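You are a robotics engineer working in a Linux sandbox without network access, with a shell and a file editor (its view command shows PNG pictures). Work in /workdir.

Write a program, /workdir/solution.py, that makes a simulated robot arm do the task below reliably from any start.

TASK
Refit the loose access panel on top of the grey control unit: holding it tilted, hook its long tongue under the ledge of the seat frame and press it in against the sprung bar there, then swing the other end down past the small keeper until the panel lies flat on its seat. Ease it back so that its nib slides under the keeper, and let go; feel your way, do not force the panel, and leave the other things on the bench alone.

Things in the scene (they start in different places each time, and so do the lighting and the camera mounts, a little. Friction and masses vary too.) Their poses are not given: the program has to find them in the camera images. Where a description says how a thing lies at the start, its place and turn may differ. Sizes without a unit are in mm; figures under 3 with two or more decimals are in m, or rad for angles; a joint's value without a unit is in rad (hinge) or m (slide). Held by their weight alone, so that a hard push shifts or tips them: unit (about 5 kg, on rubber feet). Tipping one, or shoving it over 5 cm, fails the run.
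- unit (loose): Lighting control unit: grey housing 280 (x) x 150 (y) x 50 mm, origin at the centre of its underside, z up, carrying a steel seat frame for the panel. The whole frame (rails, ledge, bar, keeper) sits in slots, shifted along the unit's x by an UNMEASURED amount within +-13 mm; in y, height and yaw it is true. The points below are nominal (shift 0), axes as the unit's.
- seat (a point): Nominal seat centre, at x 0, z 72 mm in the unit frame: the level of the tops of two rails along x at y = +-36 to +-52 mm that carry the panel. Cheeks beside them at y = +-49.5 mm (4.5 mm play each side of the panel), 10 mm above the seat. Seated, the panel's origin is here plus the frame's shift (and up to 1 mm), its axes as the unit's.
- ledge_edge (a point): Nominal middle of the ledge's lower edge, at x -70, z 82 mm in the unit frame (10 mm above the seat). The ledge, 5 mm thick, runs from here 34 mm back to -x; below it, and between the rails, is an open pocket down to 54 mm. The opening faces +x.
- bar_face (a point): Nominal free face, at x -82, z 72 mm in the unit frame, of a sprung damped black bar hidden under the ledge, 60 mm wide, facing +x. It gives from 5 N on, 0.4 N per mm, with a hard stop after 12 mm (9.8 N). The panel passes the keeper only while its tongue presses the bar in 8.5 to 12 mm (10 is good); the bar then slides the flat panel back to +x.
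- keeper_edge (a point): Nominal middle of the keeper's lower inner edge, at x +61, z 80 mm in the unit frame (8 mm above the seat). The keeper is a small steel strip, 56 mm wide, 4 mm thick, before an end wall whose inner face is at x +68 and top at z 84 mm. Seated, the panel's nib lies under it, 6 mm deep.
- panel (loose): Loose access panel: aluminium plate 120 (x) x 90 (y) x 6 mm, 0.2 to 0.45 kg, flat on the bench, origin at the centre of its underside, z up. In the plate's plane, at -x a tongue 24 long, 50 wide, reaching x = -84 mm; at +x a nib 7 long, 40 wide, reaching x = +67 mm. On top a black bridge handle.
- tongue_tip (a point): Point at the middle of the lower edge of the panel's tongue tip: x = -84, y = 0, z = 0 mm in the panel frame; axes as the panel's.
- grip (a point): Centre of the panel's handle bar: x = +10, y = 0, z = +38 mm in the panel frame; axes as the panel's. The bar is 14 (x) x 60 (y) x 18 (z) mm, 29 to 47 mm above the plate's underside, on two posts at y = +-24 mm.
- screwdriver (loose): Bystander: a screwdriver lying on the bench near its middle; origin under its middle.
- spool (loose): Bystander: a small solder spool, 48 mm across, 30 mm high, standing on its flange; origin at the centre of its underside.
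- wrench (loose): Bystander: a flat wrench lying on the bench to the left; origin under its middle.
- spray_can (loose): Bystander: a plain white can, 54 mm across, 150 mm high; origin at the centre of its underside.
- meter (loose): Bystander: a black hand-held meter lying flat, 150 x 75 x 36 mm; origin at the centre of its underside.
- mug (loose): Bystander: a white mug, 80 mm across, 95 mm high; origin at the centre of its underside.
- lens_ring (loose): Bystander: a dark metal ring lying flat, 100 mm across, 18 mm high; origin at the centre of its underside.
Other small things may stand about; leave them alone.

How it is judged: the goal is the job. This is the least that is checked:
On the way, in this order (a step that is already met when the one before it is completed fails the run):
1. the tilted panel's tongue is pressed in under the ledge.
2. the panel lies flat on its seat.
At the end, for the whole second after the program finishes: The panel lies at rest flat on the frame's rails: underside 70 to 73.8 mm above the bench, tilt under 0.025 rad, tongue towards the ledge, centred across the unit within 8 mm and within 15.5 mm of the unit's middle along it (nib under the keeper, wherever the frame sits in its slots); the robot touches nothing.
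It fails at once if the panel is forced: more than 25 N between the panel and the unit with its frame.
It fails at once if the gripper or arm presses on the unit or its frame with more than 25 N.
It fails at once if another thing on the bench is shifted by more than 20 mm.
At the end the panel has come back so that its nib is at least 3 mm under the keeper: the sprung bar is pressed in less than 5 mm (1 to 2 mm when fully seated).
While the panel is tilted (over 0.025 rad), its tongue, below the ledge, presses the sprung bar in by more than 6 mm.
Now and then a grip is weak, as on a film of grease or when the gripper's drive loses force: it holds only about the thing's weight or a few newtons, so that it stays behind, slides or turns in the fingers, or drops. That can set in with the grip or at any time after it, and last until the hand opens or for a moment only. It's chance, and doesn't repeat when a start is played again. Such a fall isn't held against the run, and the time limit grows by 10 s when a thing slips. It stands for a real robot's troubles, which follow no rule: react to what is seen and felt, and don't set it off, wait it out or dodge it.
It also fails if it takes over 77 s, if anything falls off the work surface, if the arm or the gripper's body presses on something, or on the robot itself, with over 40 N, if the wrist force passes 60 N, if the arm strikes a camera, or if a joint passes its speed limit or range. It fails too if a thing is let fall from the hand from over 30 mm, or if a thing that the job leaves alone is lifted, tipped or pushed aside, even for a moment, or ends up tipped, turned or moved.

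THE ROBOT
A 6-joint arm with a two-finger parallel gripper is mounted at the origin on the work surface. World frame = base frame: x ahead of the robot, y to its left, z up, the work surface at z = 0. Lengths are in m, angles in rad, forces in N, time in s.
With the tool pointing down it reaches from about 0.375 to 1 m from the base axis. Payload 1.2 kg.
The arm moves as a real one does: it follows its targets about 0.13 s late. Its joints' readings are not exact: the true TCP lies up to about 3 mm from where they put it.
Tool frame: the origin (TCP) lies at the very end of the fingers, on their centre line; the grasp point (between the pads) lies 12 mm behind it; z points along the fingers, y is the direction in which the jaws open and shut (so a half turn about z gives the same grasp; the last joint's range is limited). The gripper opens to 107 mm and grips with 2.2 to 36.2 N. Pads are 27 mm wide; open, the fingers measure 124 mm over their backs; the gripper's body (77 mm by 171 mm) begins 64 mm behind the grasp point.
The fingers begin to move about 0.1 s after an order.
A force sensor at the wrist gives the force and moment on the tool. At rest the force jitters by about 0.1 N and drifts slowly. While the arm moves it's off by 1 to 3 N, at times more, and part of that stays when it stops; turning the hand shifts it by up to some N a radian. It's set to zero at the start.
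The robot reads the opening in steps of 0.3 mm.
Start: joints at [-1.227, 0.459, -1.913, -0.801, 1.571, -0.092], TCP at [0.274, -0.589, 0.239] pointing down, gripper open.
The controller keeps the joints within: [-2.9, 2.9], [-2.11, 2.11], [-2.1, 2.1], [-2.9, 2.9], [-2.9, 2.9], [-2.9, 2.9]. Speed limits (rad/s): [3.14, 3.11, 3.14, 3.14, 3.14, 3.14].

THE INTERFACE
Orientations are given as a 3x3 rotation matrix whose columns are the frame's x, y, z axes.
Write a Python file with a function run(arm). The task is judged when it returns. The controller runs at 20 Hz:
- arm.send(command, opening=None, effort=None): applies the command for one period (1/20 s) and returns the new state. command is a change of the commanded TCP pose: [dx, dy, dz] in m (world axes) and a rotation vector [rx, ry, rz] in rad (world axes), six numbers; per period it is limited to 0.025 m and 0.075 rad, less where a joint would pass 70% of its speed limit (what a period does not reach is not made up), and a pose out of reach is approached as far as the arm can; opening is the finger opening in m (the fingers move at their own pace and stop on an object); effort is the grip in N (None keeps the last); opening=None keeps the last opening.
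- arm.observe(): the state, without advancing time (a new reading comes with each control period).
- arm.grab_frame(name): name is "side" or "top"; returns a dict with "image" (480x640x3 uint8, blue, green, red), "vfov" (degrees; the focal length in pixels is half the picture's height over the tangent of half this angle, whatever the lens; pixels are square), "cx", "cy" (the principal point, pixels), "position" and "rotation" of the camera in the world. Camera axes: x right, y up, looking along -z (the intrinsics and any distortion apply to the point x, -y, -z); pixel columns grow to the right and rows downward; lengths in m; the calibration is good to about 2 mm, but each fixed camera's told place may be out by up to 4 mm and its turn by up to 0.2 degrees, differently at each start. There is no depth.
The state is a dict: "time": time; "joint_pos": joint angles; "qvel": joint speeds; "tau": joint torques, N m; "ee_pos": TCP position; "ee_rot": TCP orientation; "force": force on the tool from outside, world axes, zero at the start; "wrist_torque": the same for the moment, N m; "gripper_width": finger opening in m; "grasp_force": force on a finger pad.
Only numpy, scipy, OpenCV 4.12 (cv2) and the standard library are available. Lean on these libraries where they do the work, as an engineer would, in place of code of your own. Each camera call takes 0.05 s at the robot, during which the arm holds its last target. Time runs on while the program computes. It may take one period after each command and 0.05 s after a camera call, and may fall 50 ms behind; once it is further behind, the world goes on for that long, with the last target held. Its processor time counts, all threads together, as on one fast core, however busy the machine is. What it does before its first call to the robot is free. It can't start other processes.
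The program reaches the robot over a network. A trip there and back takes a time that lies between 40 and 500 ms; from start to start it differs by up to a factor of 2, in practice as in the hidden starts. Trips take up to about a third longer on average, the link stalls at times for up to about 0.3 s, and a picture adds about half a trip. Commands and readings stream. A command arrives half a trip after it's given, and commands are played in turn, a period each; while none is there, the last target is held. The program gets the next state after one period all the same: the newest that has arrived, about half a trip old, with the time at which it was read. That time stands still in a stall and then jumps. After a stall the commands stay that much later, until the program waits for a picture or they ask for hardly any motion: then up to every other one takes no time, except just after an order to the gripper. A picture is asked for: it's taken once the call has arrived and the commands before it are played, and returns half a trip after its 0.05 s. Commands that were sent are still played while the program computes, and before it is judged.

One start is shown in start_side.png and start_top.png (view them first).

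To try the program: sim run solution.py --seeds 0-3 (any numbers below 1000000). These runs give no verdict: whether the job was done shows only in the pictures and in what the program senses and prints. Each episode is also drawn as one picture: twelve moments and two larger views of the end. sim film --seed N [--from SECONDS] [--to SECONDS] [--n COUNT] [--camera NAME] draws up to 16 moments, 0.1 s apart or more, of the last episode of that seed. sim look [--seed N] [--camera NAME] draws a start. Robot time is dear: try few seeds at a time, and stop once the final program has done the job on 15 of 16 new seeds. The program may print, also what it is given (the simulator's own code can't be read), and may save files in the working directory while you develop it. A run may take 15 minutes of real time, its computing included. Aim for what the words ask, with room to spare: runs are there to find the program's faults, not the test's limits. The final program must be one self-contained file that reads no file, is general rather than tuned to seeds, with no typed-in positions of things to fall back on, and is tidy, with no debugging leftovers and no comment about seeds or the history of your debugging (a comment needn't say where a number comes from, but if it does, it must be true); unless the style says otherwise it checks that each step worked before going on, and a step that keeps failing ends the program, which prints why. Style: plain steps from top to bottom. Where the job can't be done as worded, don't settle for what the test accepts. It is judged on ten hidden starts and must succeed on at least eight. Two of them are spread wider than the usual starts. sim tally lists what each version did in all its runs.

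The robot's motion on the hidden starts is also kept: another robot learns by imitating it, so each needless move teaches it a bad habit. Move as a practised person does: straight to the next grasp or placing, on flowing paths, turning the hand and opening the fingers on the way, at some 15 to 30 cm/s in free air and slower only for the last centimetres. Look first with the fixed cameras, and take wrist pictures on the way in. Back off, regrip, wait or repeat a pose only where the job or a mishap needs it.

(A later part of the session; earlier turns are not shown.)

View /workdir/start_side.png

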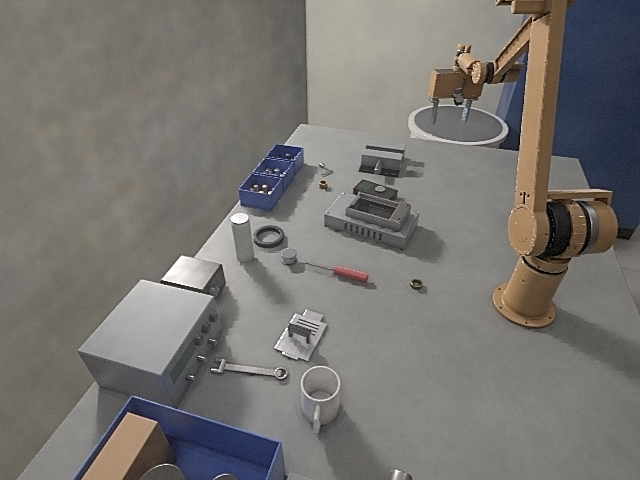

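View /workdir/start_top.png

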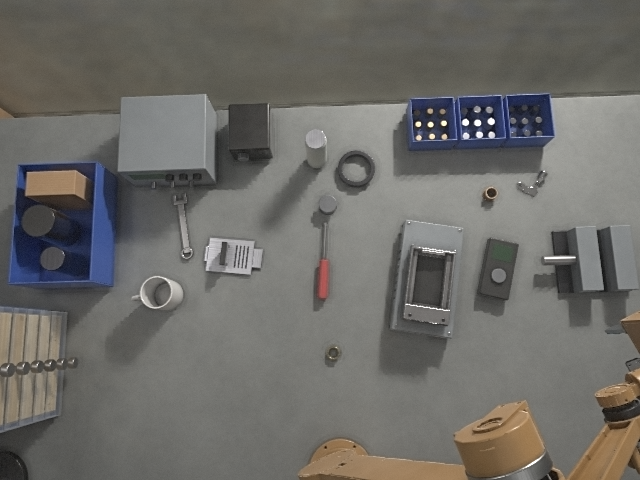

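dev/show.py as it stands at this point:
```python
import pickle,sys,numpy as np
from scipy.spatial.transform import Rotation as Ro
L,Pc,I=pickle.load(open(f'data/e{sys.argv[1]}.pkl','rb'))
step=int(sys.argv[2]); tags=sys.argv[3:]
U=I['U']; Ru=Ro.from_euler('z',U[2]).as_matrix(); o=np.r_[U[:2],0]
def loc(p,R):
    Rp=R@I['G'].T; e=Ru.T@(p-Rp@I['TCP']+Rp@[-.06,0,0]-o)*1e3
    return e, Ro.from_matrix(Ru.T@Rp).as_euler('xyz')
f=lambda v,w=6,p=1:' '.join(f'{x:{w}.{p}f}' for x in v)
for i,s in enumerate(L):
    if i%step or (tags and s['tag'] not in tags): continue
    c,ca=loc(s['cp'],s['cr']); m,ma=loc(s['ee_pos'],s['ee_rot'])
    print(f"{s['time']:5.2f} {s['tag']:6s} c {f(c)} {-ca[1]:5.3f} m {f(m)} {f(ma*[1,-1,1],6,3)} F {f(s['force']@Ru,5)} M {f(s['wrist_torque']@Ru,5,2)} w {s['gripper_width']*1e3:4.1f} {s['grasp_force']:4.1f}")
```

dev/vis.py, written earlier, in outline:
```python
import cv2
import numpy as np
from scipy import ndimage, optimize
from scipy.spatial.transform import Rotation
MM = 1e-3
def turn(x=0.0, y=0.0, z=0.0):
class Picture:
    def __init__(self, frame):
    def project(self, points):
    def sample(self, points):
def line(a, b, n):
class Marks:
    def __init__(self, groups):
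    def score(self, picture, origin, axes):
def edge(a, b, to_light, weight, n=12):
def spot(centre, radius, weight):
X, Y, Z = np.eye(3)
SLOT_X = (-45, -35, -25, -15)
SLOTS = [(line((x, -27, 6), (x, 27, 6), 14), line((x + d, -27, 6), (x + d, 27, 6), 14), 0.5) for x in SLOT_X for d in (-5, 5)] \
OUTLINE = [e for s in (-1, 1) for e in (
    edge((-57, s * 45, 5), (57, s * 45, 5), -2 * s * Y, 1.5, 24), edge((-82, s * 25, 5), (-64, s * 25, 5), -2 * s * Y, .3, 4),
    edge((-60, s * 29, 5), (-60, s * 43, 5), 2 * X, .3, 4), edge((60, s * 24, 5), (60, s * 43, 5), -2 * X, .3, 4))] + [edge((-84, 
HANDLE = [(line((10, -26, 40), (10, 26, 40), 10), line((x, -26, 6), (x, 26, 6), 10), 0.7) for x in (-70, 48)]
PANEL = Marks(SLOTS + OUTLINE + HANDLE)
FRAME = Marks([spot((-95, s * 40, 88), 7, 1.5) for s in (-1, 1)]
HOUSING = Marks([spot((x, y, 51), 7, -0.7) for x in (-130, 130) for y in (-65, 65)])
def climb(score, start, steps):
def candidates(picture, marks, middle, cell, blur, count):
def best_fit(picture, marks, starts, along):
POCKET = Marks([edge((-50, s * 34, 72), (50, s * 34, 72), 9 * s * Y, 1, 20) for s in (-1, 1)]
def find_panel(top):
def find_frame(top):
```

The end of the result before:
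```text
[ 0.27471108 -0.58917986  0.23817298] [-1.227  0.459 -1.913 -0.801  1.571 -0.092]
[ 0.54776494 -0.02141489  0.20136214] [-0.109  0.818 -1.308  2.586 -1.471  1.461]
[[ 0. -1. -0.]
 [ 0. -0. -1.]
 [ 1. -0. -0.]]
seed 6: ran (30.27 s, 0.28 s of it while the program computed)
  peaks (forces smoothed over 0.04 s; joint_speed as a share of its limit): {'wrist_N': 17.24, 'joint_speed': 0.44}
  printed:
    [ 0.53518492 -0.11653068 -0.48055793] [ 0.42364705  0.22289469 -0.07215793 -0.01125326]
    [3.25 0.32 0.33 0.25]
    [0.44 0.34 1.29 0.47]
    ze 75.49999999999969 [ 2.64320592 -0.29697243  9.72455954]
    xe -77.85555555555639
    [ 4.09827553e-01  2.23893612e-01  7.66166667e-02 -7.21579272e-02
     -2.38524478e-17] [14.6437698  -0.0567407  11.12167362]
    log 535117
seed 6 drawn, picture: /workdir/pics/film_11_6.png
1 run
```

```bash
cd /workdir; python3 dev/show.py 535117 3 reach close carry hover| tail -n +18 | cut -c1-150;  python3 dev/show.py 535117 2 down in swing back open | cut -c1-150 | tail -n +14 | sed 's/  */ /g'
```

```bash
cd /workdir; cat > dev/crop.py <<'E'
import pickle,sys,numpy as np,cv2
sys.path.insert(0,'dev'); from vis import *
L,Pc,I=pickle.load(open(f'data/e{sys.argv[1]}.pkl','rb'))
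cols=[]
for fr,st,tag in Pc[1:]:
    c=[]
    for n in('top','side'):
        x,y=Picture(fr[n]).project(np.r_[I['U'][:2],.12]).astype(int); c.append(cv2.resize(fr[n]['image'][y-70:y+70,x-70:x+70],None,fx=4,fy=4,interpolation=cv2.INTER_CUBIC))
    cols.append(np.vstack(c))
cv2.imwrite('pics/r.png',np.hstack(cols))
E
python3 dev/crop.py 535117
```

View /workdir/pics/r.png

```text
 3.16 reach  c   57.9 -690.6  166.4 0.596 m  -35.2 -751.8  213.7 -1.475  0.713 -0.446 F  -7.3  -3.0   2.8 M  0.70 -0.47 -0.19 w 50.0  0.0
 3.31 reach  c   82.5 -646.9  145.4 0.552 m    1.8 -736.3  198.3 -1.360  0.664 -0.351 F  -7.3  -5.4   1.8 M  0.73 -0.35 -0.24 w 50.0  0.0
 3.46 reach  c   98.6 -593.8  127.4 0.497 m   35.8 -709.9  178.8 -1.214  0.620 -0.288 F  -7.1  -6.1   2.6 M  0.72 -0.25 -0.31 w 50.0  0.0
 3.61 reach  c  105.7 -533.1  115.6 0.424 m   64.6 -673.0  158.4 -1.044  0.578 -0.254 F  -7.1  -7.9   2.5 M  0.68 -0.13 -0.35 w 50.0  0.0
 3.73 reach  c  104.6 -467.3  112.6 0.327 m   82.9 -634.5  141.9 -0.890  0.538 -0.247 F  -6.1  -8.2   0.8 M  0.61 -0.04 -0.39 w 50.0  0.0
 3.91 reach  c   97.0 -399.7  120.0 0.206 m   98.7 -570.3  123.5 -0.666  0.467 -0.263 F  -6.7  -7.0   0.1 M  0.48  0.07 -0.41 w 50.0  0.0
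 4.04 reach  c   87.7 -343.0  129.8 0.086 m  102.8 -515.2  115.7 -0.496  0.395 -0.289 F  -6.2  -8.2  -0.3 M  0.34  0.12 -0.42 w 50.0  0.0
 4.20 reach  c   82.7 -313.6  122.6 0.016 m   99.8 -445.4  116.1 -0.307  0.285 -0.329 F  -5.5  -6.9   0.0 M  0.17  0.17 -0.40 w 50.0  0.0
 4.36 reach  c   81.6 -307.0   96.6 0.000 m   91.7 -378.5  125.3 -0.151  0.159 -0.368 F  -6.1  -5.3   1.0 M  0.04  0.20 -0.38 w 50.0  0.0
 4.50 reach  c   81.5 -306.9   66.8 0.000 m   85.4 -335.9  128.4 -0.062  0.067 -0.393 F  -6.5  -7.0   0.8 M -0.06  0.18 -0.34 w 50.0  0.0
 4.66 reach  c   81.3 -306.8   40.4 0.000 m   82.9 -315.8  111.5 -0.022  0.020 -0.405 F  -7.0  -6.8   1.1 M -0.13  0.19 -0.33 w 50.0  0.0
 4.80 reach  c   81.0 -306.8   19.6 0.000 m   81.8 -312.4   84.0 -0.014  0.010 -0.407 F  -6.0  -6.5   0.3 M -0.15  0.21 -0.33 w 50.0  0.0
 4.96 reach  c   80.7 -306.7    6.8 0.000 m   81.2 -311.4   55.3 -0.011  0.006 -0.407 F  -6.5  -6.4  -0.3 M -0.16  0.20 -0.33 w 50.0  0.0
 5.10 reach  c   80.7 -306.7    1.2 0.000 m   80.6 -309.7   34.9 -0.006  0.002 -0.409 F  -5.9  -7.2  -0.3 M -0.18  0.20 -0.33 w 50.0  0.0
 5.26 reach  c   80.7 -306.7    0.0 0.000 m   80.2 -307.8   17.1 -0.002 -0.001 -0.409 F  -6.8  -6.3  -0.7 M -0.18  0.20 -0.33 w 50.0  0.0
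 5.41 reach  c   80.7 -306.7    0.0 0.000 m   80.4 -307.2    7.9 -0.001  0.000 -0.409 F  -6.6  -6.4  -0.3 M -0.17  0.19 -0.32 w 50.0  0.0
 5.56 close  c   80.7 -306.7    0.0 0.000 m   80.6 -307.0    4.8 -0.001  0.001 -0.408 F  -6.6  -7.1   0.3 M -0.19  0.20 -0.32 w 50.0  0.0
 5.70 close  c   80.7 -306.7    0.0 0.000 m   80.6 -306.7    4.4 -0.000  0.001 -0.408 F  -6.7  -6.5   0.1 M -0.18  0.19 -0.31 w 48.5  0.0
 5.86 close  c   80.7 -306.7    0.0 0.000 m   80.6 -306.6    4.2 -0.000  0.001 -0.408 F  -6.5  -6.6   0.0 M -0.18  0.19 -0.32 w 20.4  0.0
 6.01 close  c   80.7 -306.7    0.0 0.000 m   80.7 -306.6    4.2 -0.000  0.001 -0.408 F  -6.6  -6.8   1.4 M -0.15  0.28 -0.31 w 13.9 36.0
 6.14 close  c   80.7 -306.7    0.0 0.000 m   80.7 -306.6    4.2 -0.000  0.001 -0.408 F  -6.8  -6.6   2.4 M -0.15  0.31 -0.31 w 13.9 36.0
 6.31 carry  c   80.7 -306.7    0.3 0.000 m   80.7 -306.6    4.2 -0.000  0.000 -0.408 F  -6.9  -6.8   3.0 M -0.16  0.29 -0.31 w 13.9 36.0
 6.46 carry  c   80.9 -306.7    5.0 0.000 m   80.7 -306.6    4.2 -0.000  0.000 -0.408 F  -6.6  -7.0   6.1 M -0.16  0.27 -0.31 w 13.9 36.0
 6.61 carry  c   81.5 -306.9   20.5 0.000 m   80.8 -306.7    4.4 -0.000  0.000 -0.408 F  -6.5  -6.7  -2.6 M -0.16  0.21 -0.31 w 13.9 36.0
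 6.76 carry  c   81.8 -307.0   45.1 0.000 m   80.6 -306.6   15.1 -0.001 -0.003 -0.408 F  -6.4  -6.4  -3.4 M -0.17  0.18 -0.31 w 13.9 36.0
 6.91 carry  c   81.8 -307.0   74.0 0.000 m   81.8 -307.0   37.8 -0.000  0.000 -0.408 F  -6.7  -7.4  -2.8 M -0.18  0.18 -0.32 w 13.9 36.0
 7.06 carry  c   82.0 -306.9  107.0 0.000 m   82.5 -307.4   66.3 -0.000  0.003 -0.408 F  -6.8  -6.3  -1.4 M -0.18  0.18 -0.33 w 13.9 36.0
 7.20 carry  c   81.8 -302.1  139.3 0.003 m   82.5 -307.4   96.1 -0.000  0.002 -0.409 F  -6.2  -6.7  -2.8 M -0.19  0.18 -0.33 w 13.9 36.0
 7.36 carry  c   80.5 -282.9  159.6 0.015 m   82.2 -305.0  130.9 -0.000  0.004 -0.407 F  -6.7  -7.0  -0.5 M -0.25  0.18 -0.32 w 13.9 36.0
 7.51 carry  c   77.5 -249.0  165.8 0.036 m   81.7 -291.0  155.6 -0.002  0.014 -0.391 F  -6.6  -8.1  -1.9 M -0.28  0.16 -0.33 w 13.9 36.0
 7.66 carry  c   71.3 -210.1  166.7 0.061 m   78.9 -260.7  166.2 -0.007  0.029 -0.353 F  -6.1  -6.8  -1.6 M -0.22  0.17 -0.33 w 13.9 36.0
 7.81 carry  c   61.8 -171.9  167.3 0.087 m   73.4 -222.4  168.2 -0.011  0.051 -0.305 F  -6.1  -6.9  -2.1 M -0.15  0.19 -0.34 w 13.9 36.0
 7.96 carry  c   49.4 -135.1  167.9 0.112 m   64.9 -183.6  168.3 -0.015  0.076 -0.257 F  -5.7  -8.0  -2.4 M -0.14  0.21 -0.35 w 13.9 36.0
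 8.11 carry  c   34.0  -99.7  168.4 0.138 m   53.4 -146.2  168.3 -0.016  0.102 -0.209 F  -6.0  -7.9  -2.3 M -0.13  0.23 -0.35 w 13.9 36.0
 8.26 carry  c   15.9  -66.1  169.0 0.164 m   39.0 -110.3  168.5 -0.016  0.129 -0.161 F  -4.8  -7.4  -3.9 M -0.12  0.27 -0.37 w 13.9 36.0
 8.41 carry  c   -4.2  -35.1  168.9 0.189 m   21.7  -76.1  168.9 -0.013  0.156 -0.114 F  -5.7  -7.4  -2.9 M -0.12  0.28 -0.37 w 13.9 36.0
 8.55 carry  c  -21.5  -12.0  164.0 0.209 m    3.2  -45.7  169.2 -0.010  0.180 -0.071 F  -5.8  -7.9  -1.8 M -0.11  0.32 -0.38 w 13.9 36.0
 8.71 carry  c  -29.6   -1.5  149.7 0.218 m  -16.6  -17.9  166.5 -0.004  0.204 -0.028 F  -5.5  -7.8  -0.7 M -0.10  0.37 -0.39 w 13.9 36.0
 8.86 carry  c  -31.1    0.4  129.0 0.220 m  -27.7   -3.1  156.0  0.000  0.219 -0.005 F  -5.8  -8.0  -2.0 M -0.10  0.40 -0.38 w 13.9 36.0
 8.99 carry  c  -31.5    0.2  110.9 0.220 m  -30.8    0.5  138.4  0.000  0.222 -0.000 F  -4.8  -7.9  -2.4 M -0.13  0.37 -0.38 w 13.9 36.0
 9.15 carry  c  -31.9    0.0  101.9 0.220 m  -31.9    0.1  116.0 -0.002  0.218 -0.001 F  -5.5  -8.2  -2.8 M -0.16  0.37 -0.40 w 13.9 36.0
 9.31 hover  c  -32.0    0.0  100.2 0.220 m  -32.5   -0.2  102.8 -0.002  0.217 -0.001 F  -4.7  -8.5  -3.0 M -0.16  0.37 -0.40 w 13.9 36.0
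 9.44 hover  c  -32.0    0.0  100.2 0.220 m  -32.2    0.1   99.6 -0.001  0.220 -0.000 F  -4.7  -8.5  -3.2 M -0.16  0.37 -0.40 w 13.9 36.0
 9.60 hover  c  -32.0    0.0  100.2 0.220 m  -32.0    0.2   99.2  0.000  0.221 -0.000 F  -4.6  -8.7  -2.9 M -0.15  0.36 -0.39 w 13.9 36.0
10.09 hover  c  -32.0    0.0  100.2 0.220 m  -32.1    0.2   99.2  0.000  0.221  0.000 F  -5.1  -8.5  -2.8 M -0.16  0.36 -0.39 w 13.9 36.0
11.44 down c -32.0 0.0 83.2 0.220 m -32.1 0.2 83.6 0.000 0.221 0.000 F -5.1 -8.5 -2.7 M -0.16 0.35 -0.39 w 13.9 36.0
11.54 down c -32.0 0.0 82.7 0.220 m -32.1 0.2 83.1 0.000 0.221 0.000 F -5.0 -8.4 -2.6 M -0.16 0.36 -0.39 w 13.9 36.0
11.64 down c -32.0 0.0 82.2 0.220 m -32.1 0.2 82.6 0.000 0.221 0.000 F -5.0 -8.5 -2.7 M -0.16 0.37 -0.40 w 13.9 36.0
11.74 down c -32.0 0.0 81.7 0.220 m -32.1 0.2 82.0 0.000 0.221 0.000 F -4.9 -8.4 -2.6 M -0.16 0.36 -0.39 w 13.9 36.0
11.84 down c -32.0 0.0 81.2 0.220 m -32.1 0.2 81.5 0.000 0.221 0.000 F -4.8 -8.5 -2.8 M -0.16 0.36 -0.39 w 13.9 36.0
11.94 down c -32.0 0.0 80.7 0.220 m -32.1 0.2 81.0 0.000 0.221 0.000 F -5.2 -8.5 -2.7 M -0.16 0.37 -0.40 w 13.9 36.0
12.04 down c -32.0 0.0 80.2 0.220 m -32.1 0.2 80.5 0.000 0.221 0.000 F -5.2 -8.2 -2.6 M -0.16 0.37 -0.39 w 13.9 36.0
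12.14 down c -32.0 0.0 79.7 0.220 m -32.2 0.2 80.0 0.000 0.221 0.000 F -5.2 -8.7 -3.0 M -0.15 0.37 -0.40 w 13.9 36.0
12.22 down c -32.0 0.0 79.2 0.220 m -32.2 0.3 79.6 0.000 0.221 0.000 F -5.2 -8.4 -2.8 M -0.16 0.37 -0.41 w 13.9 36.0
12.22 down c -32.0 0.0 78.7 0.220 m -32.2 0.3 79.6 0.000 0.221 0.000 F -5.2 -8.4 -2.8 M -0.16 0.37 -0.41 w 13.9 36.0
12.44 down c -32.0 0.0 78.2 0.220 m -32.2 0.3 78.5 0.000 0.221 0.000 F -5.0 -8.7 -2.4 M -0.16 0.36 -0.40 w 13.9 36.0
12.54 down c -32.0 0.0 77.7 0.220 m -32.2 0.3 78.1 0.000 0.221 0.000 F -5.0 -8.9 -2.4 M -0.17 0.35 -0.40 w 13.9 36.0
12.64 down c -32.0 0.0 77.2 0.220 m -32.2 0.3 77.6 0.000 0.221 0.000 F -4.7 -8.8 -2.8 M -0.16 0.36 -0.40 w 13.9 36.0
12.74 down c -32.0 0.0 76.7 0.220 m -32.2 0.3 77.1 0.000 0.221 0.000 F -5.1 -8.8 -2.8 M -0.16 0.36 -0.40 w 13.9 36.0
12.84 down c -32.0 0.0 76.2 0.220 m -32.2 0.3 76.6 0.000 0.221 0.000 F -5.2 -8.3 -2.9 M -0.16 0.37 -0.39 w 13.9 36.0
12.94 down c -32.0 0.0 75.7 0.220 m -32.2 0.3 76.3 0.000 0.221 0.000 F -4.6 -8.3 -0.8 M -0.19 0.30 -0.39 w 13.9 36.0
13.04 down c -32.0 0.0 75.5 0.220 m -32.1 0.3 76.0 0.000 0.221 0.000 F -4.1 -8.6 1.2 M -0.22 0.22 -0.39 w 13.9 36.0
13.14 down c -32.0 0.0 75.5 0.220 m -31.9 0.3 75.8 0.000 0.221 0.000 F -3.3 -8.3 4.2 M -0.24 0.11 -0.39 w 13.9 36.1
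13.23 down c -32.0 0.0 75.5 0.220 m -31.9 0.3 75.5 0.000 0.221 0.000 F -2.9 -8.4 6.5 M -0.22 0.05 -0.39 w 13.9 36.1
13.34 down c -32.0 0.0 75.5 0.220 m -31.8 0.3 75.5 0.000 0.221 0.000 F -2.3 -8.5 7.0 M -0.23 -0.01 -0.39 w 13.9 36.2
13.43 down c -32.0 0.0 75.5 0.220 m -31.8 0.3 75.5 0.000 0.221 0.000 F -2.5 -8.8 7.1 M -0.23 0.01 -0.39 w 13.9 36.2
13.54 in c -32.0 -0.0 75.5 0.220 m -31.8 0.3 75.5 0.000 0.221 0.000 F -2.7 -8.7 7.2 M -0.24 0.02 -0.39 w 13.9 36.2
13.64 in c -32.3 -0.0 76.0 0.220 m -31.8 0.3 75.5 0.000 0.221 0.000 F -2.5 -8.7 7.0 M -0.23 0.02 -0.39 w 13.9 36.2
13.73 in c -32.8 -0.0 76.8 0.220 m -31.8 0.3 75.5 0.000 0.221 0.000 F -2.6 -8.8 6.7 M -0.24 0.01 -0.39 w 13.9 36.2
13.84 in c -33.3 -0.0 77.7 0.220 m -32.0 0.2 75.4 0.000 0.221 0.000 F -2.5 -8.2 7.4 M -0.17 0.02 -0.40 w 13.9 36.2
13.94 in c -33.8 -0.0 78.5 0.220 m -32.4 0.2 75.7 -0.000 0.221 0.001 F -3.4 -8.4 5.1 M -0.19 0.10 -0.40 w 13.9 36.1
14.04 in c -35.2 -0.0 79.0 0.220 m -33.1 0.2 76.1 -0.000 0.221 0.001 F -4.0 -8.6 1.3 M -0.20 0.23 -0.40 w 13.9 36.0
14.14 in c -37.4 -0.0 79.0 0.220 m -34.3 0.1 76.5 -0.000 0.220 0.001 F -4.8 -8.5 -2.1 M -0.19 0.35 -0.39 w 13.9 36.0
14.24 in c -39.6 -0.0 79.0 0.220 m -36.0 0.1 76.9 -0.000 0.219 0.001 F -4.9 -8.5 -2.7 M -0.15 0.37 -0.40 w 13.9 36.0
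14.34 in c -41.9 -0.0 79.0 0.220 m -38.0 0.2 77.3 0.000 0.220 0.001 F -4.7 -8.1 -2.6 M -0.15 0.36 -0.38 w 13.9 36.0
14.44 in c -44.1 -0.0 79.0 0.220 m -40.1 0.3 77.6 0.000 0.220 0.001 F -5.3 -7.9 -3.1 M -0.15 0.37 -0.39 w 13.9 36.0
14.54 in c -46.4 -0.0 79.0 0.220 m -42.2 0.3 77.8 0.000 0.220 0.000 F -5.0 -8.4 -2.9 M -0.15 0.36 -0.39 w 13.9 36.0
14.59 in c -48.6 -0.0 79.0 0.220 m -43.3 0.3 77.8 0.000 0.221 0.000 F -4.9 -8.1 -2.6 M -0.16 0.36 -0.40 w 13.9 36.0
14.59 in c -50.8 -0.0 79.0 0.220 m -43.3 0.3 77.8 0.000 0.221 0.000 F -4.9 -8.1 -2.6 M -0.16 0.36 -0.40 w 13.9 36.0
14.84 in c -52.2 -0.0 79.0 0.220 m -47.6 0.3 78.0 0.000 0.221 0.001 F -5.1 -8.4 -2.9 M -0.16 0.37 -0.40 w 13.9 36.0
14.93 in c -53.0 -0.0 79.0 0.220 m -47.6 0.3 78.0 0.000 0.221 0.000 F -4.8 -8.4 -2.7 M -0.16 0.35 -0.39 w 13.9 36.0
15.03 in c -53.6 -0.0 79.0 0.220 m -48.9 0.2 77.7 0.000 0.221 0.000 F -4.7 -8.6 -2.7 M -0.16 0.36 -0.39 w 13.9 36.0
15.14 in c -54.3 -0.0 79.0 0.220 m -51.1 0.2 77.8 0.000 0.221 0.000 F -4.6 -8.2 -2.5 M -0.16 0.37 -0.39 w 13.9 36.0
15.24 in c -54.9 -0.0 79.0 0.220 m -52.4 0.3 78.0 0.000 0.221 0.000 F -5.0 -8.3 -2.7 M -0.15 0.37 -0.39 w 13.9 36.0
15.34 in c -55.6 -0.0 79.0 0.220 m -53.2 0.3 78.0 0.000 0.221 0.000 F -4.8 -8.5 -2.7 M -0.16 0.36 -0.39 w 13.9 36.0
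15.43 in c -56.2 -0.0 79.0 0.220 m -53.8 0.3 77.9 0.000 0.221 0.000 F -4.9 -8.0 -2.9 M -0.15 0.35 -0.38 w 13.9 36.0
15.54 in c -56.9 0.0 79.0 0.220 m -54.5 0.3 77.9 0.000 0.221 0.000 F -5.1 -8.4 -2.7 M -0.16 0.36 -0.39 w 13.9 36.0
15.63 in c -57.5 0.0 79.0 0.220 m -55.1 0.3 77.9 0.000 0.221 0.000 F -4.8 -8.4 -2.8 M -0.16 0.36 -0.39 w 13.9 36.0
15.73 in c -58.2 0.0 79.0 0.220 m -55.7 0.3 77.9 0.000 0.221 0.000 F -5.1 -7.9 -2.7 M -0.15 0.37 -0.38 w 13.9 36.0
15.84 in c -58.8 0.0 79.0 0.220 m -56.5 0.3 77.9 0.000 0.221 0.000 F -4.7 -8.2 -3.1 M -0.15 0.37 -0.38 w 13.9 36.0
15.94 in c -59.5 0.0 79.0 0.220 m -57.1 0.3 77.9 0.000 0.221 0.000 F -5.1 -8.2 -3.0 M -0.15 0.37 -0.39 w 13.9 36.0
16.04 in c -60.1 0.0 79.0 0.220 m -57.8 0.3 77.9 0.000 0.221 0.000 F -5.0 -8.4 -2.8 M -0.15 0.37 -0.40 w 13.9 36.0
16.13 in c -60.8 0.0 79.0 0.220 m -58.1 0.3 77.9 0.000 0.221 0.000 F -4.4 -8.5 -2.6 M -0.17 0.16 -0.38 w 13.9 36.0
16.24 in c -61.4 0.0 79.0 0.220 m -58.3 0.3 77.9 0.000 0.223 0.000 F -2.8 -8.6 -2.2 M -0.20 -0.18 -0.37 w 13.9 36.0
16.34 in c -62.1 0.0 79.0 0.220 m -58.4 0.4 77.9 0.000 0.224 -0.000 F -0.8 -8.9 -1.9 M -0.22 -0.61 -0.36 w 13.9 36.0
16.44 in c -62.7 0.0 79.0 0.220 m -58.8 0.4 77.9 0.001 0.225 -0.001 F 0.4 -8.7 -1.3 M -0.25 -0.89 -0.35 w 13.9 36.0
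16.54 in c -63.4 0.0 79.0 0.220 m -59.4 0.4 77.9 0.001 0.225 -0.001 F 0.8 -8.9 -1.4 M -0.23 -0.93 -0.35 w 13.9 36.0
16.64 in c -64.0 0.0 79.0 0.220 m -59.9 0.4 77.9 0.001 0.225 -0.001 F 1.2 -8.9 -1.3 M -0.24 -0.97 -0.34 w 13.9 36.0
16.73 in c -64.7 0.0 79.0 0.220 m -60.4 0.4 77.9 0.001 0.225 -0.001 F 1.3 -8.8 -1.4 M -0.25 -1.01 -0.35 w 13.9 36.0
16.84 in c -65.3 0.0 79.0 0.220 m -61.0 0.4 77.9 0.001 0.226 -0.001 F 1.5 -8.9 -1.3 M -0.25 -1.07 -0.36 w 13.9 36.0
16.94 in c -66.0 0.0 79.0 0.220 m -61.6 0.4 77.9 0.001 0.226 -0.001 F 1.6 -8.8 -1.1 M -0.24 -1.12 -0.35 w 13.9 36.0
17.04 in c -66.6 0.0 79.0 0.220 m -62.1 0.4 77.9 0.001 0.226 -0.001 F 1.7 -9.1 -1.2 M -0.25 -1.17 -0.35 w 13.9 36.0
17.05 in c -67.3 0.0 79.0 0.220 m -62.2 0.4 77.9 0.001 0.226 -0.001 F 1.8 -8.9 -1.0 M -0.25 -1.17 -0.34 w 13.9 36.0
17.24 in c -67.9 0.0 79.0 0.220 m -63.2 0.4 77.9 0.001 0.227 -0.001 F 2.1 -8.5 -0.9 M -0.25 -1.26 -0.34 w 13.9 36.0
17.34 in c -68.6 0.0 79.0 0.220 m -63.7 0.4 77.9 0.001 0.227 -0.001 F 2.2 -8.6 -1.1 M -0.26 -1.31 -0.34 w 13.9 36.0
17.44 in c -69.2 0.0 79.0 0.220 m -64.3 0.4 77.9 0.001 0.227 -0.001 F 2.7 -8.6 -1.0 M -0.26 -1.36 -0.34 w 13.9 36.0
17.54 in c -69.9 0.0 79.0 0.220 m -64.8 0.5 77.9 0.001 0.227 -0.001 F 2.8 -8.8 -1.1 M -0.27 -1.41 -0.34 w 13.9 36.0
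17.64 in c -70.5 0.0 79.0 0.220 m -65.4 0.5 77.9 0.001 0.228 -0.001 F 2.7 -8.8 -0.9 M -0.27 -1.45 -0.33 w 13.9 36.0
17.73 in c -71.2 0.0 79.0 0.220 m -65.9 0.5 77.9 0.001 0.228 -0.001 F 3.3 -8.9 -1.0 M -0.27 -1.49 -0.34 w 13.9 36.0
17.84 in c -71.8 0.0 79.0 0.220 m -66.5 0.5 77.9 0.001 0.228 -0.001 F 3.3 -8.9 -0.7 M -0.28 -1.55 -0.34 w 13.9 36.0
17.94 in c -72.5 0.0 79.0 0.220 m -67.0 0.5 77.9 0.001 0.228 -0.001 F 3.3 -9.1 -1.2 M -0.27 -1.57 -0.33 w 13.9 36.0
18.03 in c -73.1 0.0 79.0 0.220 m -67.5 0.5 77.9 0.001 0.229 -0.001 F 3.8 -8.7 -0.7 M -0.28 -1.64 -0.33 w 13.9 36.0
18.14 in c -73.8 0.0 79.0 0.220 m -68.1 0.5 77.9 0.001 0.229 -0.001 F 4.1 -9.0 -0.4 M -0.29 -1.69 -0.33 w 13.9 36.0
18.23 in c -74.4 0.0 79.0 0.220 m -68.6 0.5 77.9 0.001 0.229 -0.001 F 4.2 -8.8 -0.3 M -0.29 -1.74 -0.33 w 13.9 36.0
18.34 in c -75.1 0.0 79.0 0.220 m -69.2 0.5 77.9 0.001 0.229 -0.002 F 4.1 -9.2 -0.2 M -0.31 -1.80 -0.33 w 13.9 36.0
18.44 in c -75.7 0.0 79.0 0.220 m -69.7 0.5 77.9 0.001 0.230 -0.002 F 4.7 -9.1 -0.5 M -0.30 -1.85 -0.33 w 13.9 36.1
18.54 in c -76.4 0.0 79.0 0.220 m -70.3 0.5 77.9 0.001 0.230 -0.002 F 4.8 -8.9 -0.3 M -0.32 -1.90 -0.33 w 13.9 36.1
18.64 in c -77.0 0.0 79.0 0.220 m -70.8 0.5 77.9 0.001 0.230 -0.002 F 5.0 -9.0 -0.1 M -0.32 -1.94 -0.33 w 13.9 36.1
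18.74 in c -77.6 0.0 79.0 0.220 m -71.0 0.6 77.8 0.001 0.232 -0.002 F 6.6 -9.4 0.4 M -0.34 -2.27 -0.32 w 13.9 36.1
18.84 in c -77.9 0.0 79.0 0.220 m -71.0 0.6 77.8 0.001 0.233 -0.002 F 7.6 -9.2 0.7 M -0.37 -2.52 -0.33 w 13.9 36.1
18.94 in c -77.9 0.0 79.0 0.220 m -71.2 0.7 77.8 0.001 0.234 -0.002 F 8.5 -9.1 0.6 M -0.38 -2.78 -0.32 w 13.9 36.1
19.04 in c -77.9 0.0 79.0 0.220 m -71.2 0.7 77.8 0.001 0.236 -0.003 F 9.8 -9.4 1.3 M -0.42 -3.05 -0.31 w 13.9 36.1
19.14 in c -77.9 0.0 79.0 0.220 m -71.3 0.7 77.8 0.001 0.237 -0.003 F 10.5 -9.3 1.1 M -0.43 -3.20 -0.30 w 13.9 36.2
19.24 in c -77.9 0.0 79.0 0.220 m -71.4 0.7 77.8 0.001 0.237 -0.003 F 10.9 -9.6 1.1 M -0.44 -3.24 -0.30 w 13.9 36.2
19.63 swing c -77.8 0.0 79.0 0.220 m -71.4 0.7 77.8 0.001 0.237 -0.003 F 10.8 -9.2 1.4 M -0.44 -3.25 -0.29 w 13.9 36.2
19.75 swing c -77.3 0.0 79.0 0.220 m -71.4 0.7 77.8 0.001 0.237 -0.003 F 10.9 -9.2 1.3 M -0.44 -3.25 -0.30 w 13.9 36.2
19.85 swing c -76.4 0.0 79.0 0.220 m -71.4 0.7 77.8 0.001 0.237 -0.003 F 10.7 -9.4 1.4 M -0.44 -3.25 -0.29 w 13.9 36.2
19.95 swing c -75.4 0.0 79.0 0.220 m -71.3 0.8 77.9 0.001 0.237 -0.003 F 9.4 -9.5 -0.2 M -0.50 -2.92 -0.30 w 13.9 36.2
20.05 swing c -74.4 0.0 79.0 0.220 m -71.4 0.8 78.1 0.001 0.236 -0.002 F 7.1 -9.3 -2.1 M -0.50 -2.48 -0.30 w 13.9 36.2
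20.15 swing c -73.9 -0.0 79.0 0.216 m -71.3 0.7 78.0 0.001 0.234 -0.002 F 5.3 -9.0 -3.0 M -0.46 -2.09 -0.31 w 13.9 36.2
20.15 swing c -73.9 -0.0 79.0 0.209 m -71.3 0.7 78.0 0.001 0.234 -0.002 F 5.3 -9.0 -3.0 M -0.46 -2.09 -0.31 w 13.9 36.2
20.35 swing c -74.0 -0.0 79.0 0.202 m -70.7 0.7 77.9 0.001 0.229 -0.001 F 4.4 -9.3 -3.2 M -0.42 -1.94 -0.32 w 13.9 36.2
20.45 swing c -74.0 -0.0 79.0 0.194 m -70.6 0.7 77.8 0.001 0.228 -0.001 F 4.5 -9.2 -3.4 M -0.42 -1.94 -0.32 w 13.9 36.2
20.54 swing c -74.0 -0.0 79.0 0.187 m -70.6 0.7 78.0 0.001 0.225 -0.001 F 4.1 -9.9 -3.8 M -0.46 -1.96 -0.34 w 13.9 36.2
20.64 swing c -74.1 -0.0 79.0 0.180 m -70.5 0.8 77.8 0.001 0.218 -0.001 F 4.3 -9.6 -4.2 M -0.46 -1.99 -0.33 w 13.9 36.2
20.74 swing c -74.1 -0.0 79.0 0.172 m -70.5 0.7 77.7 0.001 0.211 -0.001 F 4.8 -9.4 -4.3 M -0.43 -2.03 -0.32 w 13.9 36.2
20.85 swing c -74.1 -0.0 79.0 0.165 m -70.6 0.8 77.8 0.001 0.203 -0.001 F 4.4 -9.2 -2.9 M -0.39 -2.01 -0.34 w 13.9 36.2
20.95 swing c -74.1 -0.0 79.0 0.158 m -70.6 0.8 77.8 0.001 0.196 -0.001 F 4.7 -8.7 -3.0 M -0.37 -2.06 -0.33 w 13.9 36.2
21.05 swing c -74.2 -0.0 79.0 0.150 m -70.5 0.8 77.8 0.001 0.188 -0.001 F 4.8 -9.4 -3.1 M -0.38 -2.10 -0.34 w 13.9 36.2
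21.14 swing c -74.2 -0.0 79.0 0.143 m -70.5 0.8 77.8 0.001 0.182 -0.001 F 5.0 -8.8 -2.7 M -0.38 -2.13 -0.33 w 13.9 36.2
21.25 swing c -74.2 -0.0 79.0 0.136 m -70.5 0.9 77.8 0.001 0.174 -0.001 F 4.9 -8.5 -2.7 M -0.36 -2.15 -0.32 w 13.9 36.2
21.35 swing c -74.2 -0.0 79.0 0.128 m -70.5 0.9 77.8 0.001 0.167 -0.001 F 4.9 -8.6 -2.3 M -0.34 -2.17 -0.33 w 13.9 36.2
21.45 swing c -74.2 -0.0 79.0 0.121 m -70.5 0.9 77.8 0.001 0.159 -0.001 F 4.7 -8.6 -1.9 M -0.33 -2.17 -0.34 w 13.9 36.2
21.55 swing c -74.2 -0.0 79.0 0.114 m -70.5 0.9 77.7 0.001 0.152 -0.001 F 5.1 -8.6 -2.0 M -0.33 -2.17 -0.33 w 13.9 36.2
21.65 swing c -74.2 -0.0 79.0 0.106 m -70.5 0.9 77.7 0.001 0.145 -0.001 F 5.1 -8.6 -2.1 M -0.32 -2.21 -0.32 w 13.9 36.2
21.74 swing c -74.2 -0.0 79.0 0.099 m -70.6 0.9 77.7 0.001 0.138 -0.001 F 4.8 -8.6 -1.4 M -0.32 -2.21 -0.33 w 13.9 36.2
21.85 swing c -74.2 -0.0 79.0 0.092 m -70.6 0.9 77.7 0.001 0.130 -0.001 F 5.2 -8.2 -1.6 M -0.29 -2.21 -0.33 w 13.9 36.2
21.95 swing c -74.2 -0.0 79.0 0.084 m -70.6 0.9 77.7 0.001 0.123 -0.001 F 5.3 -7.8 -1.6 M -0.29 -2.22 -0.32 w 13.9 36.2
22.04 swing c -74.2 -0.0 79.0 0.077 m -70.6 0.9 77.7 0.002 0.116 -0.001 F 5.0 -8.3 -1.8 M -0.29 -2.22 -0.32 w 13.9 36.2
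22.15 swing c -74.2 -0.0 79.0 0.070 m -70.5 0.9 77.7 0.002 0.108 -0.001 F 5.2 -8.8 -1.1 M -0.28 -2.27 -0.32 w 13.9 36.1
22.25 swing c -74.1 -0.0 79.0 0.062 m -70.5 0.9 77.7 0.002 0.101 -0.001 F 5.4 -8.2 -1.1 M -0.28 -2.29 -0.32 w 13.9 36.1
22.35 swing c -74.1 -0.0 79.0 0.055 m -70.5 0.9 77.7 0.002 0.094 -0.001 F 5.0 -8.3 -0.9 M -0.28 -2.30 -0.32 w 13.9 36.1
22.45 swing c -74.1 -0.0 79.0 0.048 m -70.4 0.9 77.7 0.002 0.087 -0.001 F 5.4 -8.4 -1.1 M -0.28 -2.34 -0.32 w 13.9 36.1
22.55 swing c -74.1 -0.0 79.0 0.040 m -70.4 0.9 77.7 0.002 0.079 -0.001 F 5.5 -7.9 -1.1 M -0.26 -2.35 -0.32 w 13.9 36.1
22.65 swing c -74.0 0.0 79.0 0.033 m -70.3 0.9 77.7 0.002 0.072 -0.001 F 5.8 -7.8 -1.1 M -0.26 -2.38 -0.31 w 13.9 36.1
22.75 swing c -74.0 -0.0 79.0 0.026 m -70.3 0.9 77.7 0.002 0.065 -0.001 F 5.9 -8.0 -0.8 M -0.26 -2.40 -0.31 w 13.9 36.1
22.85 swing c -74.0 -0.0 79.0 0.018 m -70.3 0.9 77.7 0.002 0.058 -0.001 F 5.9 -8.1 -0.5 M -0.25 -2.41 -0.31 w 13.9 36.1
22.95 swing c -73.9 0.0 79.0 0.011 m -70.2 0.9 77.7 0.002 0.050 -0.001 F 5.8 -8.0 -0.4 M -0.26 -2.43 -0.31 w 13.9 36.1
23.05 swing c -73.9 -0.0 79.0 0.004 m -70.2 0.9 77.7 0.002 0.043 -0.001 F 6.0 -8.1 0.1 M -0.27 -2.44 -0.30 w 13.9 36.1
23.14 swing c -73.9 -0.0 78.8 0.000 m -70.1 0.9 77.7 0.002 0.036 -0.001 F 5.9 -8.1 -0.7 M -0.25 -2.45 -0.30 w 13.9 36.1
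23.25 swing c -73.9 0.0 78.5 -0.000 m -70.1 0.9 77.7 0.002 0.028 -0.000 F 6.2 -8.2 0.0 M -0.26 -2.46 -0.31 w 13.9 36.1
23.35 swing c -73.9 0.0 78.1 -0.000 m -70.1 0.9 77.6 0.002 0.021 -0.000 F 6.2 -8.1 0.4 M -0.25 -2.48 -0.30 w 13.9 36.1
23.44 swing c -73.9 0.0 77.7 -0.000 m -70.0 0.9 77.5 0.002 0.017 -0.000 F 6.7 -7.8 1.3 M -0.21 -2.49 -0.29 w 13.9 36.1
23.55 swing c -73.9 0.0 77.4 -0.000 m -69.9 0.9 77.4 0.002 0.014 -0.001 F 7.1 -7.9 2.9 M -0.20 -2.50 -0.28 w 13.9 36.0
23.64 swing c -73.9 0.0 77.0 -0.000 m -69.9 0.9 77.3 0.002 0.014 -0.000 F 7.4 -7.8 3.9 M -0.21 -2.53 -0.29 w 13.9 36.0
23.75 swing c -73.9 0.0 76.6 -0.000 m -69.9 0.9 77.2 0.001 0.014 -0.001 F 8.0 -7.8 4.6 M -0.20 -2.57 -0.28 w 13.9 36.0
23.85 swing c -73.9 0.0 76.6 -0.000 m -69.8 0.9 77.1 0.001 0.014 -0.001 F 8.5 -7.7 6.1 M -0.18 -2.62 -0.28 w 13.9 36.0
23.95 swing c -73.9 0.0 76.6 -0.000 m -69.8 0.9 77.0 0.001 0.014 -0.001 F 9.0 -7.4 7.1 M -0.14 -2.65 -0.29 w 13.9 36.0
24.05 swing c -73.9 0.0 76.6 -0.000 m -69.7 0.9 76.9 0.001 0.014 -0.001 F 9.6 -7.6 8.1 M -0.13 -2.69 -0.28 w 13.9 36.0
24.15 swing c -73.9 0.0 76.6 -0.000 m -69.7 0.9 76.9 0.001 0.014 -0.001 F 9.3 -7.3 8.3 M -0.14 -2.66 -0.28 w 13.9 36.0
24.25 swing c -73.9 0.0 76.6 -0.000 m -69.7 0.9 76.9 0.001 0.014 -0.001 F 9.5 -7.5 8.3 M -0.14 -2.66 -0.28 w 13.9 36.0
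24.35 back c -73.9 0.0 76.7 -0.000 m -69.7 0.9 76.9 0.001 0.014 -0.001 F 9.6 -7.5 8.3 M -0.15 -2.66 -0.27 w 13.9 36.0
24.45 back c -73.9 0.0 77.1 -0.000 m -69.7 0.9 76.9 0.001 0.014 -0.001 F 9.4 -7.6 8.2 M -0.14 -2.66 -0.28 w 13.9 36.0
24.53 back c -73.7 -0.0 77.5 -0.000 m -69.7 0.9 76.9 0.001 0.014 -0.001 F 9.3 -7.6 8.5 M -0.14 -2.65 -0.28 w 13.9 36.0
24.65 back c -73.2 -0.0 77.6 -0.000 m -69.7 0.9 76.9 0.001 0.014 -0.001 F 9.1 -7.8 8.1 M -0.19 -2.56 -0.28 w 13.9 36.0
24.75 back c -72.5 -0.0 77.6 -0.000 m -69.7 0.9 77.0 0.001 0.013 -0.001 F 7.7 -7.7 6.1 M -0.20 -2.35 -0.28 w 13.9 36.0
24.85 back c -71.8 -0.0 77.6 -0.000 m -69.8 0.9 77.2 0.002 0.012 -0.000 F 5.4 -7.9 3.4 M -0.23 -2.02 -0.30 w 13.9 36.0
24.95 back c -71.1 -0.0 77.6 -0.000 m -69.8 0.9 77.2 0.002 0.011 -0.000 F 3.8 -7.9 3.0 M -0.22 -1.73 -0.31 w 13.9 36.0
25.05 back c -70.4 0.0 77.6 -0.000 m -69.7 0.8 77.2 0.001 0.009 0.000 F 2.7 -7.6 2.5 M -0.19 -1.50 -0.31 w 13.9 36.0
25.14 back c -69.7 0.0 77.6 -0.000 m -69.2 0.8 77.2 0.001 0.009 0.000 F 2.4 -7.7 2.6 M -0.19 -1.42 -0.31 w 13.9 36.0
25.24 back c -69.0 0.0 77.6 -0.000 m -68.6 0.8 77.2 0.001 0.008 0.000 F 2.0 -7.6 2.5 M -0.20 -1.38 -0.31 w 13.9 36.0
25.35 back c -68.3 0.0 77.6 -0.000 m -68.0 0.8 77.2 0.001 0.008 0.000 F 2.0 -7.7 2.3 M -0.20 -1.34 -0.31 w 13.9 36.0
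25.45 back c -67.6 0.0 77.6 -0.000 m -67.4 0.8 77.2 0.001 0.008 0.000 F 1.8 -7.4 2.2 M -0.19 -1.29 -0.30 w 13.9 36.0
25.55 back c -66.9 0.0 77.6 -0.000 m -66.7 0.8 77.2 0.001 0.008 0.000 F 1.8 -7.6 1.6 M -0.19 -1.26 -0.31 w 13.9 36.0
25.65 back c -66.2 0.0 77.6 -0.000 m -66.1 0.8 77.2 0.001 0.008 0.000 F 1.5 -7.6 1.5 M -0.19 -1.21 -0.31 w 13.9 36.0
25.74 back c -65.5 0.0 77.6 -0.000 m -65.6 0.8 77.1 0.001 0.007 0.000 F 1.1 -7.4 1.6 M -0.20 -1.18 -0.31 w 13.9 36.0
25.85 back c -64.8 0.0 77.6 -0.000 m -64.9 0.8 77.2 0.001 0.007 0.000 F 0.9 -7.7 1.4 M -0.21 -1.14 -0.31 w 13.9 36.0
25.95 back c -64.1 0.0 77.6 -0.000 m -64.3 0.8 77.2 0.001 0.007 0.000 F 0.6 -7.8 1.2 M -0.20 -1.09 -0.33 w 13.9 36.0
26.01 back c -63.4 0.0 77.6 -0.000 m -63.9 0.8 77.2 0.001 0.007 0.000 F 0.5 -7.7 1.1 M -0.20 -1.06 -0.32 w 13.9 36.0
26.15 back c -62.7 0.0 77.6 -0.000 m -63.1 0.8 77.1 0.001 0.006 0.000 F 0.2 -7.9 0.9 M -0.20 -1.01 -0.32 w 13.9 36.0
26.23 back c -62.0 0.0 77.6 -0.000 m -62.8 0.8 77.1 0.001 0.006 0.000 F 0.3 -7.8 1.1 M -0.19 -1.00 -0.32 w 13.9 36.0
26.35 back c -61.3 0.0 77.6 -0.000 m -62.2 0.8 77.2 0.001 0.006 0.000 F 0.0 -8.0 0.7 M -0.21 -0.96 -0.32 w 13.9 36.0
26.45 back c -60.6 0.0 77.6 -0.000 m -61.6 0.8 77.1 0.001 0.006 0.000 F -0.3 -8.0 0.4 M -0.20 -0.92 -0.32 w 13.9 36.0
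26.55 back c -60.0 0.0 77.6 -0.000 m -61.0 0.8 77.1 0.001 0.006 0.000 F -0.7 -7.8 0.9 M -0.22 -0.87 -0.33 w 13.9 36.0
26.64 back c -59.9 0.0 77.6 -0.000 m -60.4 0.8 77.1 0.001 0.006 0.000 F -0.4 -7.5 0.5 M -0.21 -0.84 -0.32 w 13.9 36.0
26.75 back c -59.9 0.0 77.6 -0.000 m -59.9 0.8 77.2 0.001 0.005 0.001 F -0.5 -7.7 0.8 M -0.20 -0.84 -0.33 w 13.9 36.0
26.85 back c -59.9 0.0 77.6 -0.000 m -59.6 0.7 77.1 0.001 0.004 0.000 F -0.6 -7.5 1.3 M -0.17 -0.80 -0.34 w 13.9 36.0
26.95 back c -59.9 0.0 77.6 -0.000 m -59.5 0.7 77.1 0.001 0.004 0.000 F -0.6 -7.4 1.2 M -0.17 -0.78 -0.34 w 13.9 36.0
27.05 back c -59.9 0.0 77.6 -0.000 m -59.5 0.7 77.1 0.001 0.004 0.000 F -0.5 -7.5 1.7 M -0.15 -0.80 -0.35 w 13.9 36.0
27.15 back c -59.9 0.0 77.6 -0.000 m -59.5 0.7 77.1 0.001 0.004 0.000 F -0.5 -7.4 1.3 M -0.14 -0.80 -0.35 w 13.9 36.0
27.24 open c -59.9 0.0 77.6 -0.000 m -59.5 0.7 77.1 0.001 0.004 0.000 F -0.7 -7.4 1.4 M -0.15 -0.80 -0.35 w 13.9 36.0
27.35 open c -59.9 0.0 77.6 -0.000 m -59.5 0.7 77.1 0.001 0.004 0.000 F -0.4 -7.6 1.4 M -0.15 -0.80 -0.35 w 13.9 36.0
27.45 open c -59.9 0.0 77.6 -0.000 m -60.7 0.6 77.4 0.001 -0.000 0.001 F -5.7 -8.3 0.0 M -0.23 0.18 -0.35 w 26.7 0.0
27.55 open c -59.9 0.0 77.6 -0.000 m -61.0 0.4 77.1 0.000 -0.001 0.001 F -5.6 -8.1 0.0 M -0.23 0.17 -0.34 w 41.9 0.0
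27.65 open c -59.9 0.0 80.6 -0.000 m -61.0 0.4 77.0 0.000 -0.002 0.001 F -5.4 -8.2 0.0 M -0.23 0.17 -0.36 w 44.5 0.0
27.75 open c -59.9 0.0 91.0 -0.000 m -61.0 0.2 77.0 0.000 -0.002 0.001 F -5.7 -8.3 0.1 M -0.22 0.16 -0.35 w 45.1 0.0
27.84 open c -59.9 0.0 104.3 -0.000 m -61.6 -0.1 78.7 -0.001 -0.004 0.000 F -6.2 -8.3 -0.6 M -0.22 0.18 -0.36 w 45.1 0.0
27.95 open c -59.9 0.0 117.6 -0.000 m -61.4 -0.1 87.8 -0.001 -0.004 0.000 F -5.3 -8.9 -0.5 M -0.22 0.18 -0.36 w 45.1 0.0
28.04 open c -59.9 0.0 131.0 -0.000 m -60.7 0.1 100.0 -0.000 -0.002 0.000 F -5.3 -8.7 -0.4 M -0.23 0.17 -0.36 w 45.1 0.0
28.15 open c -59.9 0.0 144.3 -0.000 m -60.1 0.3 115.0 0.001 0.001 0.000 F -5.8 -8.1 0.7 M -0.22 0.16 -0.36 w 45.1 0.0
28.25 open c -59.9 0.0 154.7 -0.000 m -60.0 0.4 128.4 0.001 0.001 0.000 F -5.7 -8.4 -0.3 M -0.21 0.17 -0.36 w 45.1 0.0
28.35 open c -59.9 0.0 157.6 -0.000 m -60.0 0.3 141.3 0.001 0.001 0.000 F -4.5 -8.7 0.2 M -0.22 0.17 -0.36 w 45.1 0.0
28.44 open c -59.9 0.0 157.6 -0.000 m -59.8 0.4 151.0 0.001 0.002 0.000 F -5.3 -8.0 0.9 M -0.22 0.17 -0.36 w 45.1 0.0
28.55 open c -59.9 0.0 157.6 -0.000 m -59.8 0.4 156.0 0.001 0.003 0.000 F -5.7 -8.3 0.3 M -0.23 0.17 -0.36 w 45.1 0.0
```

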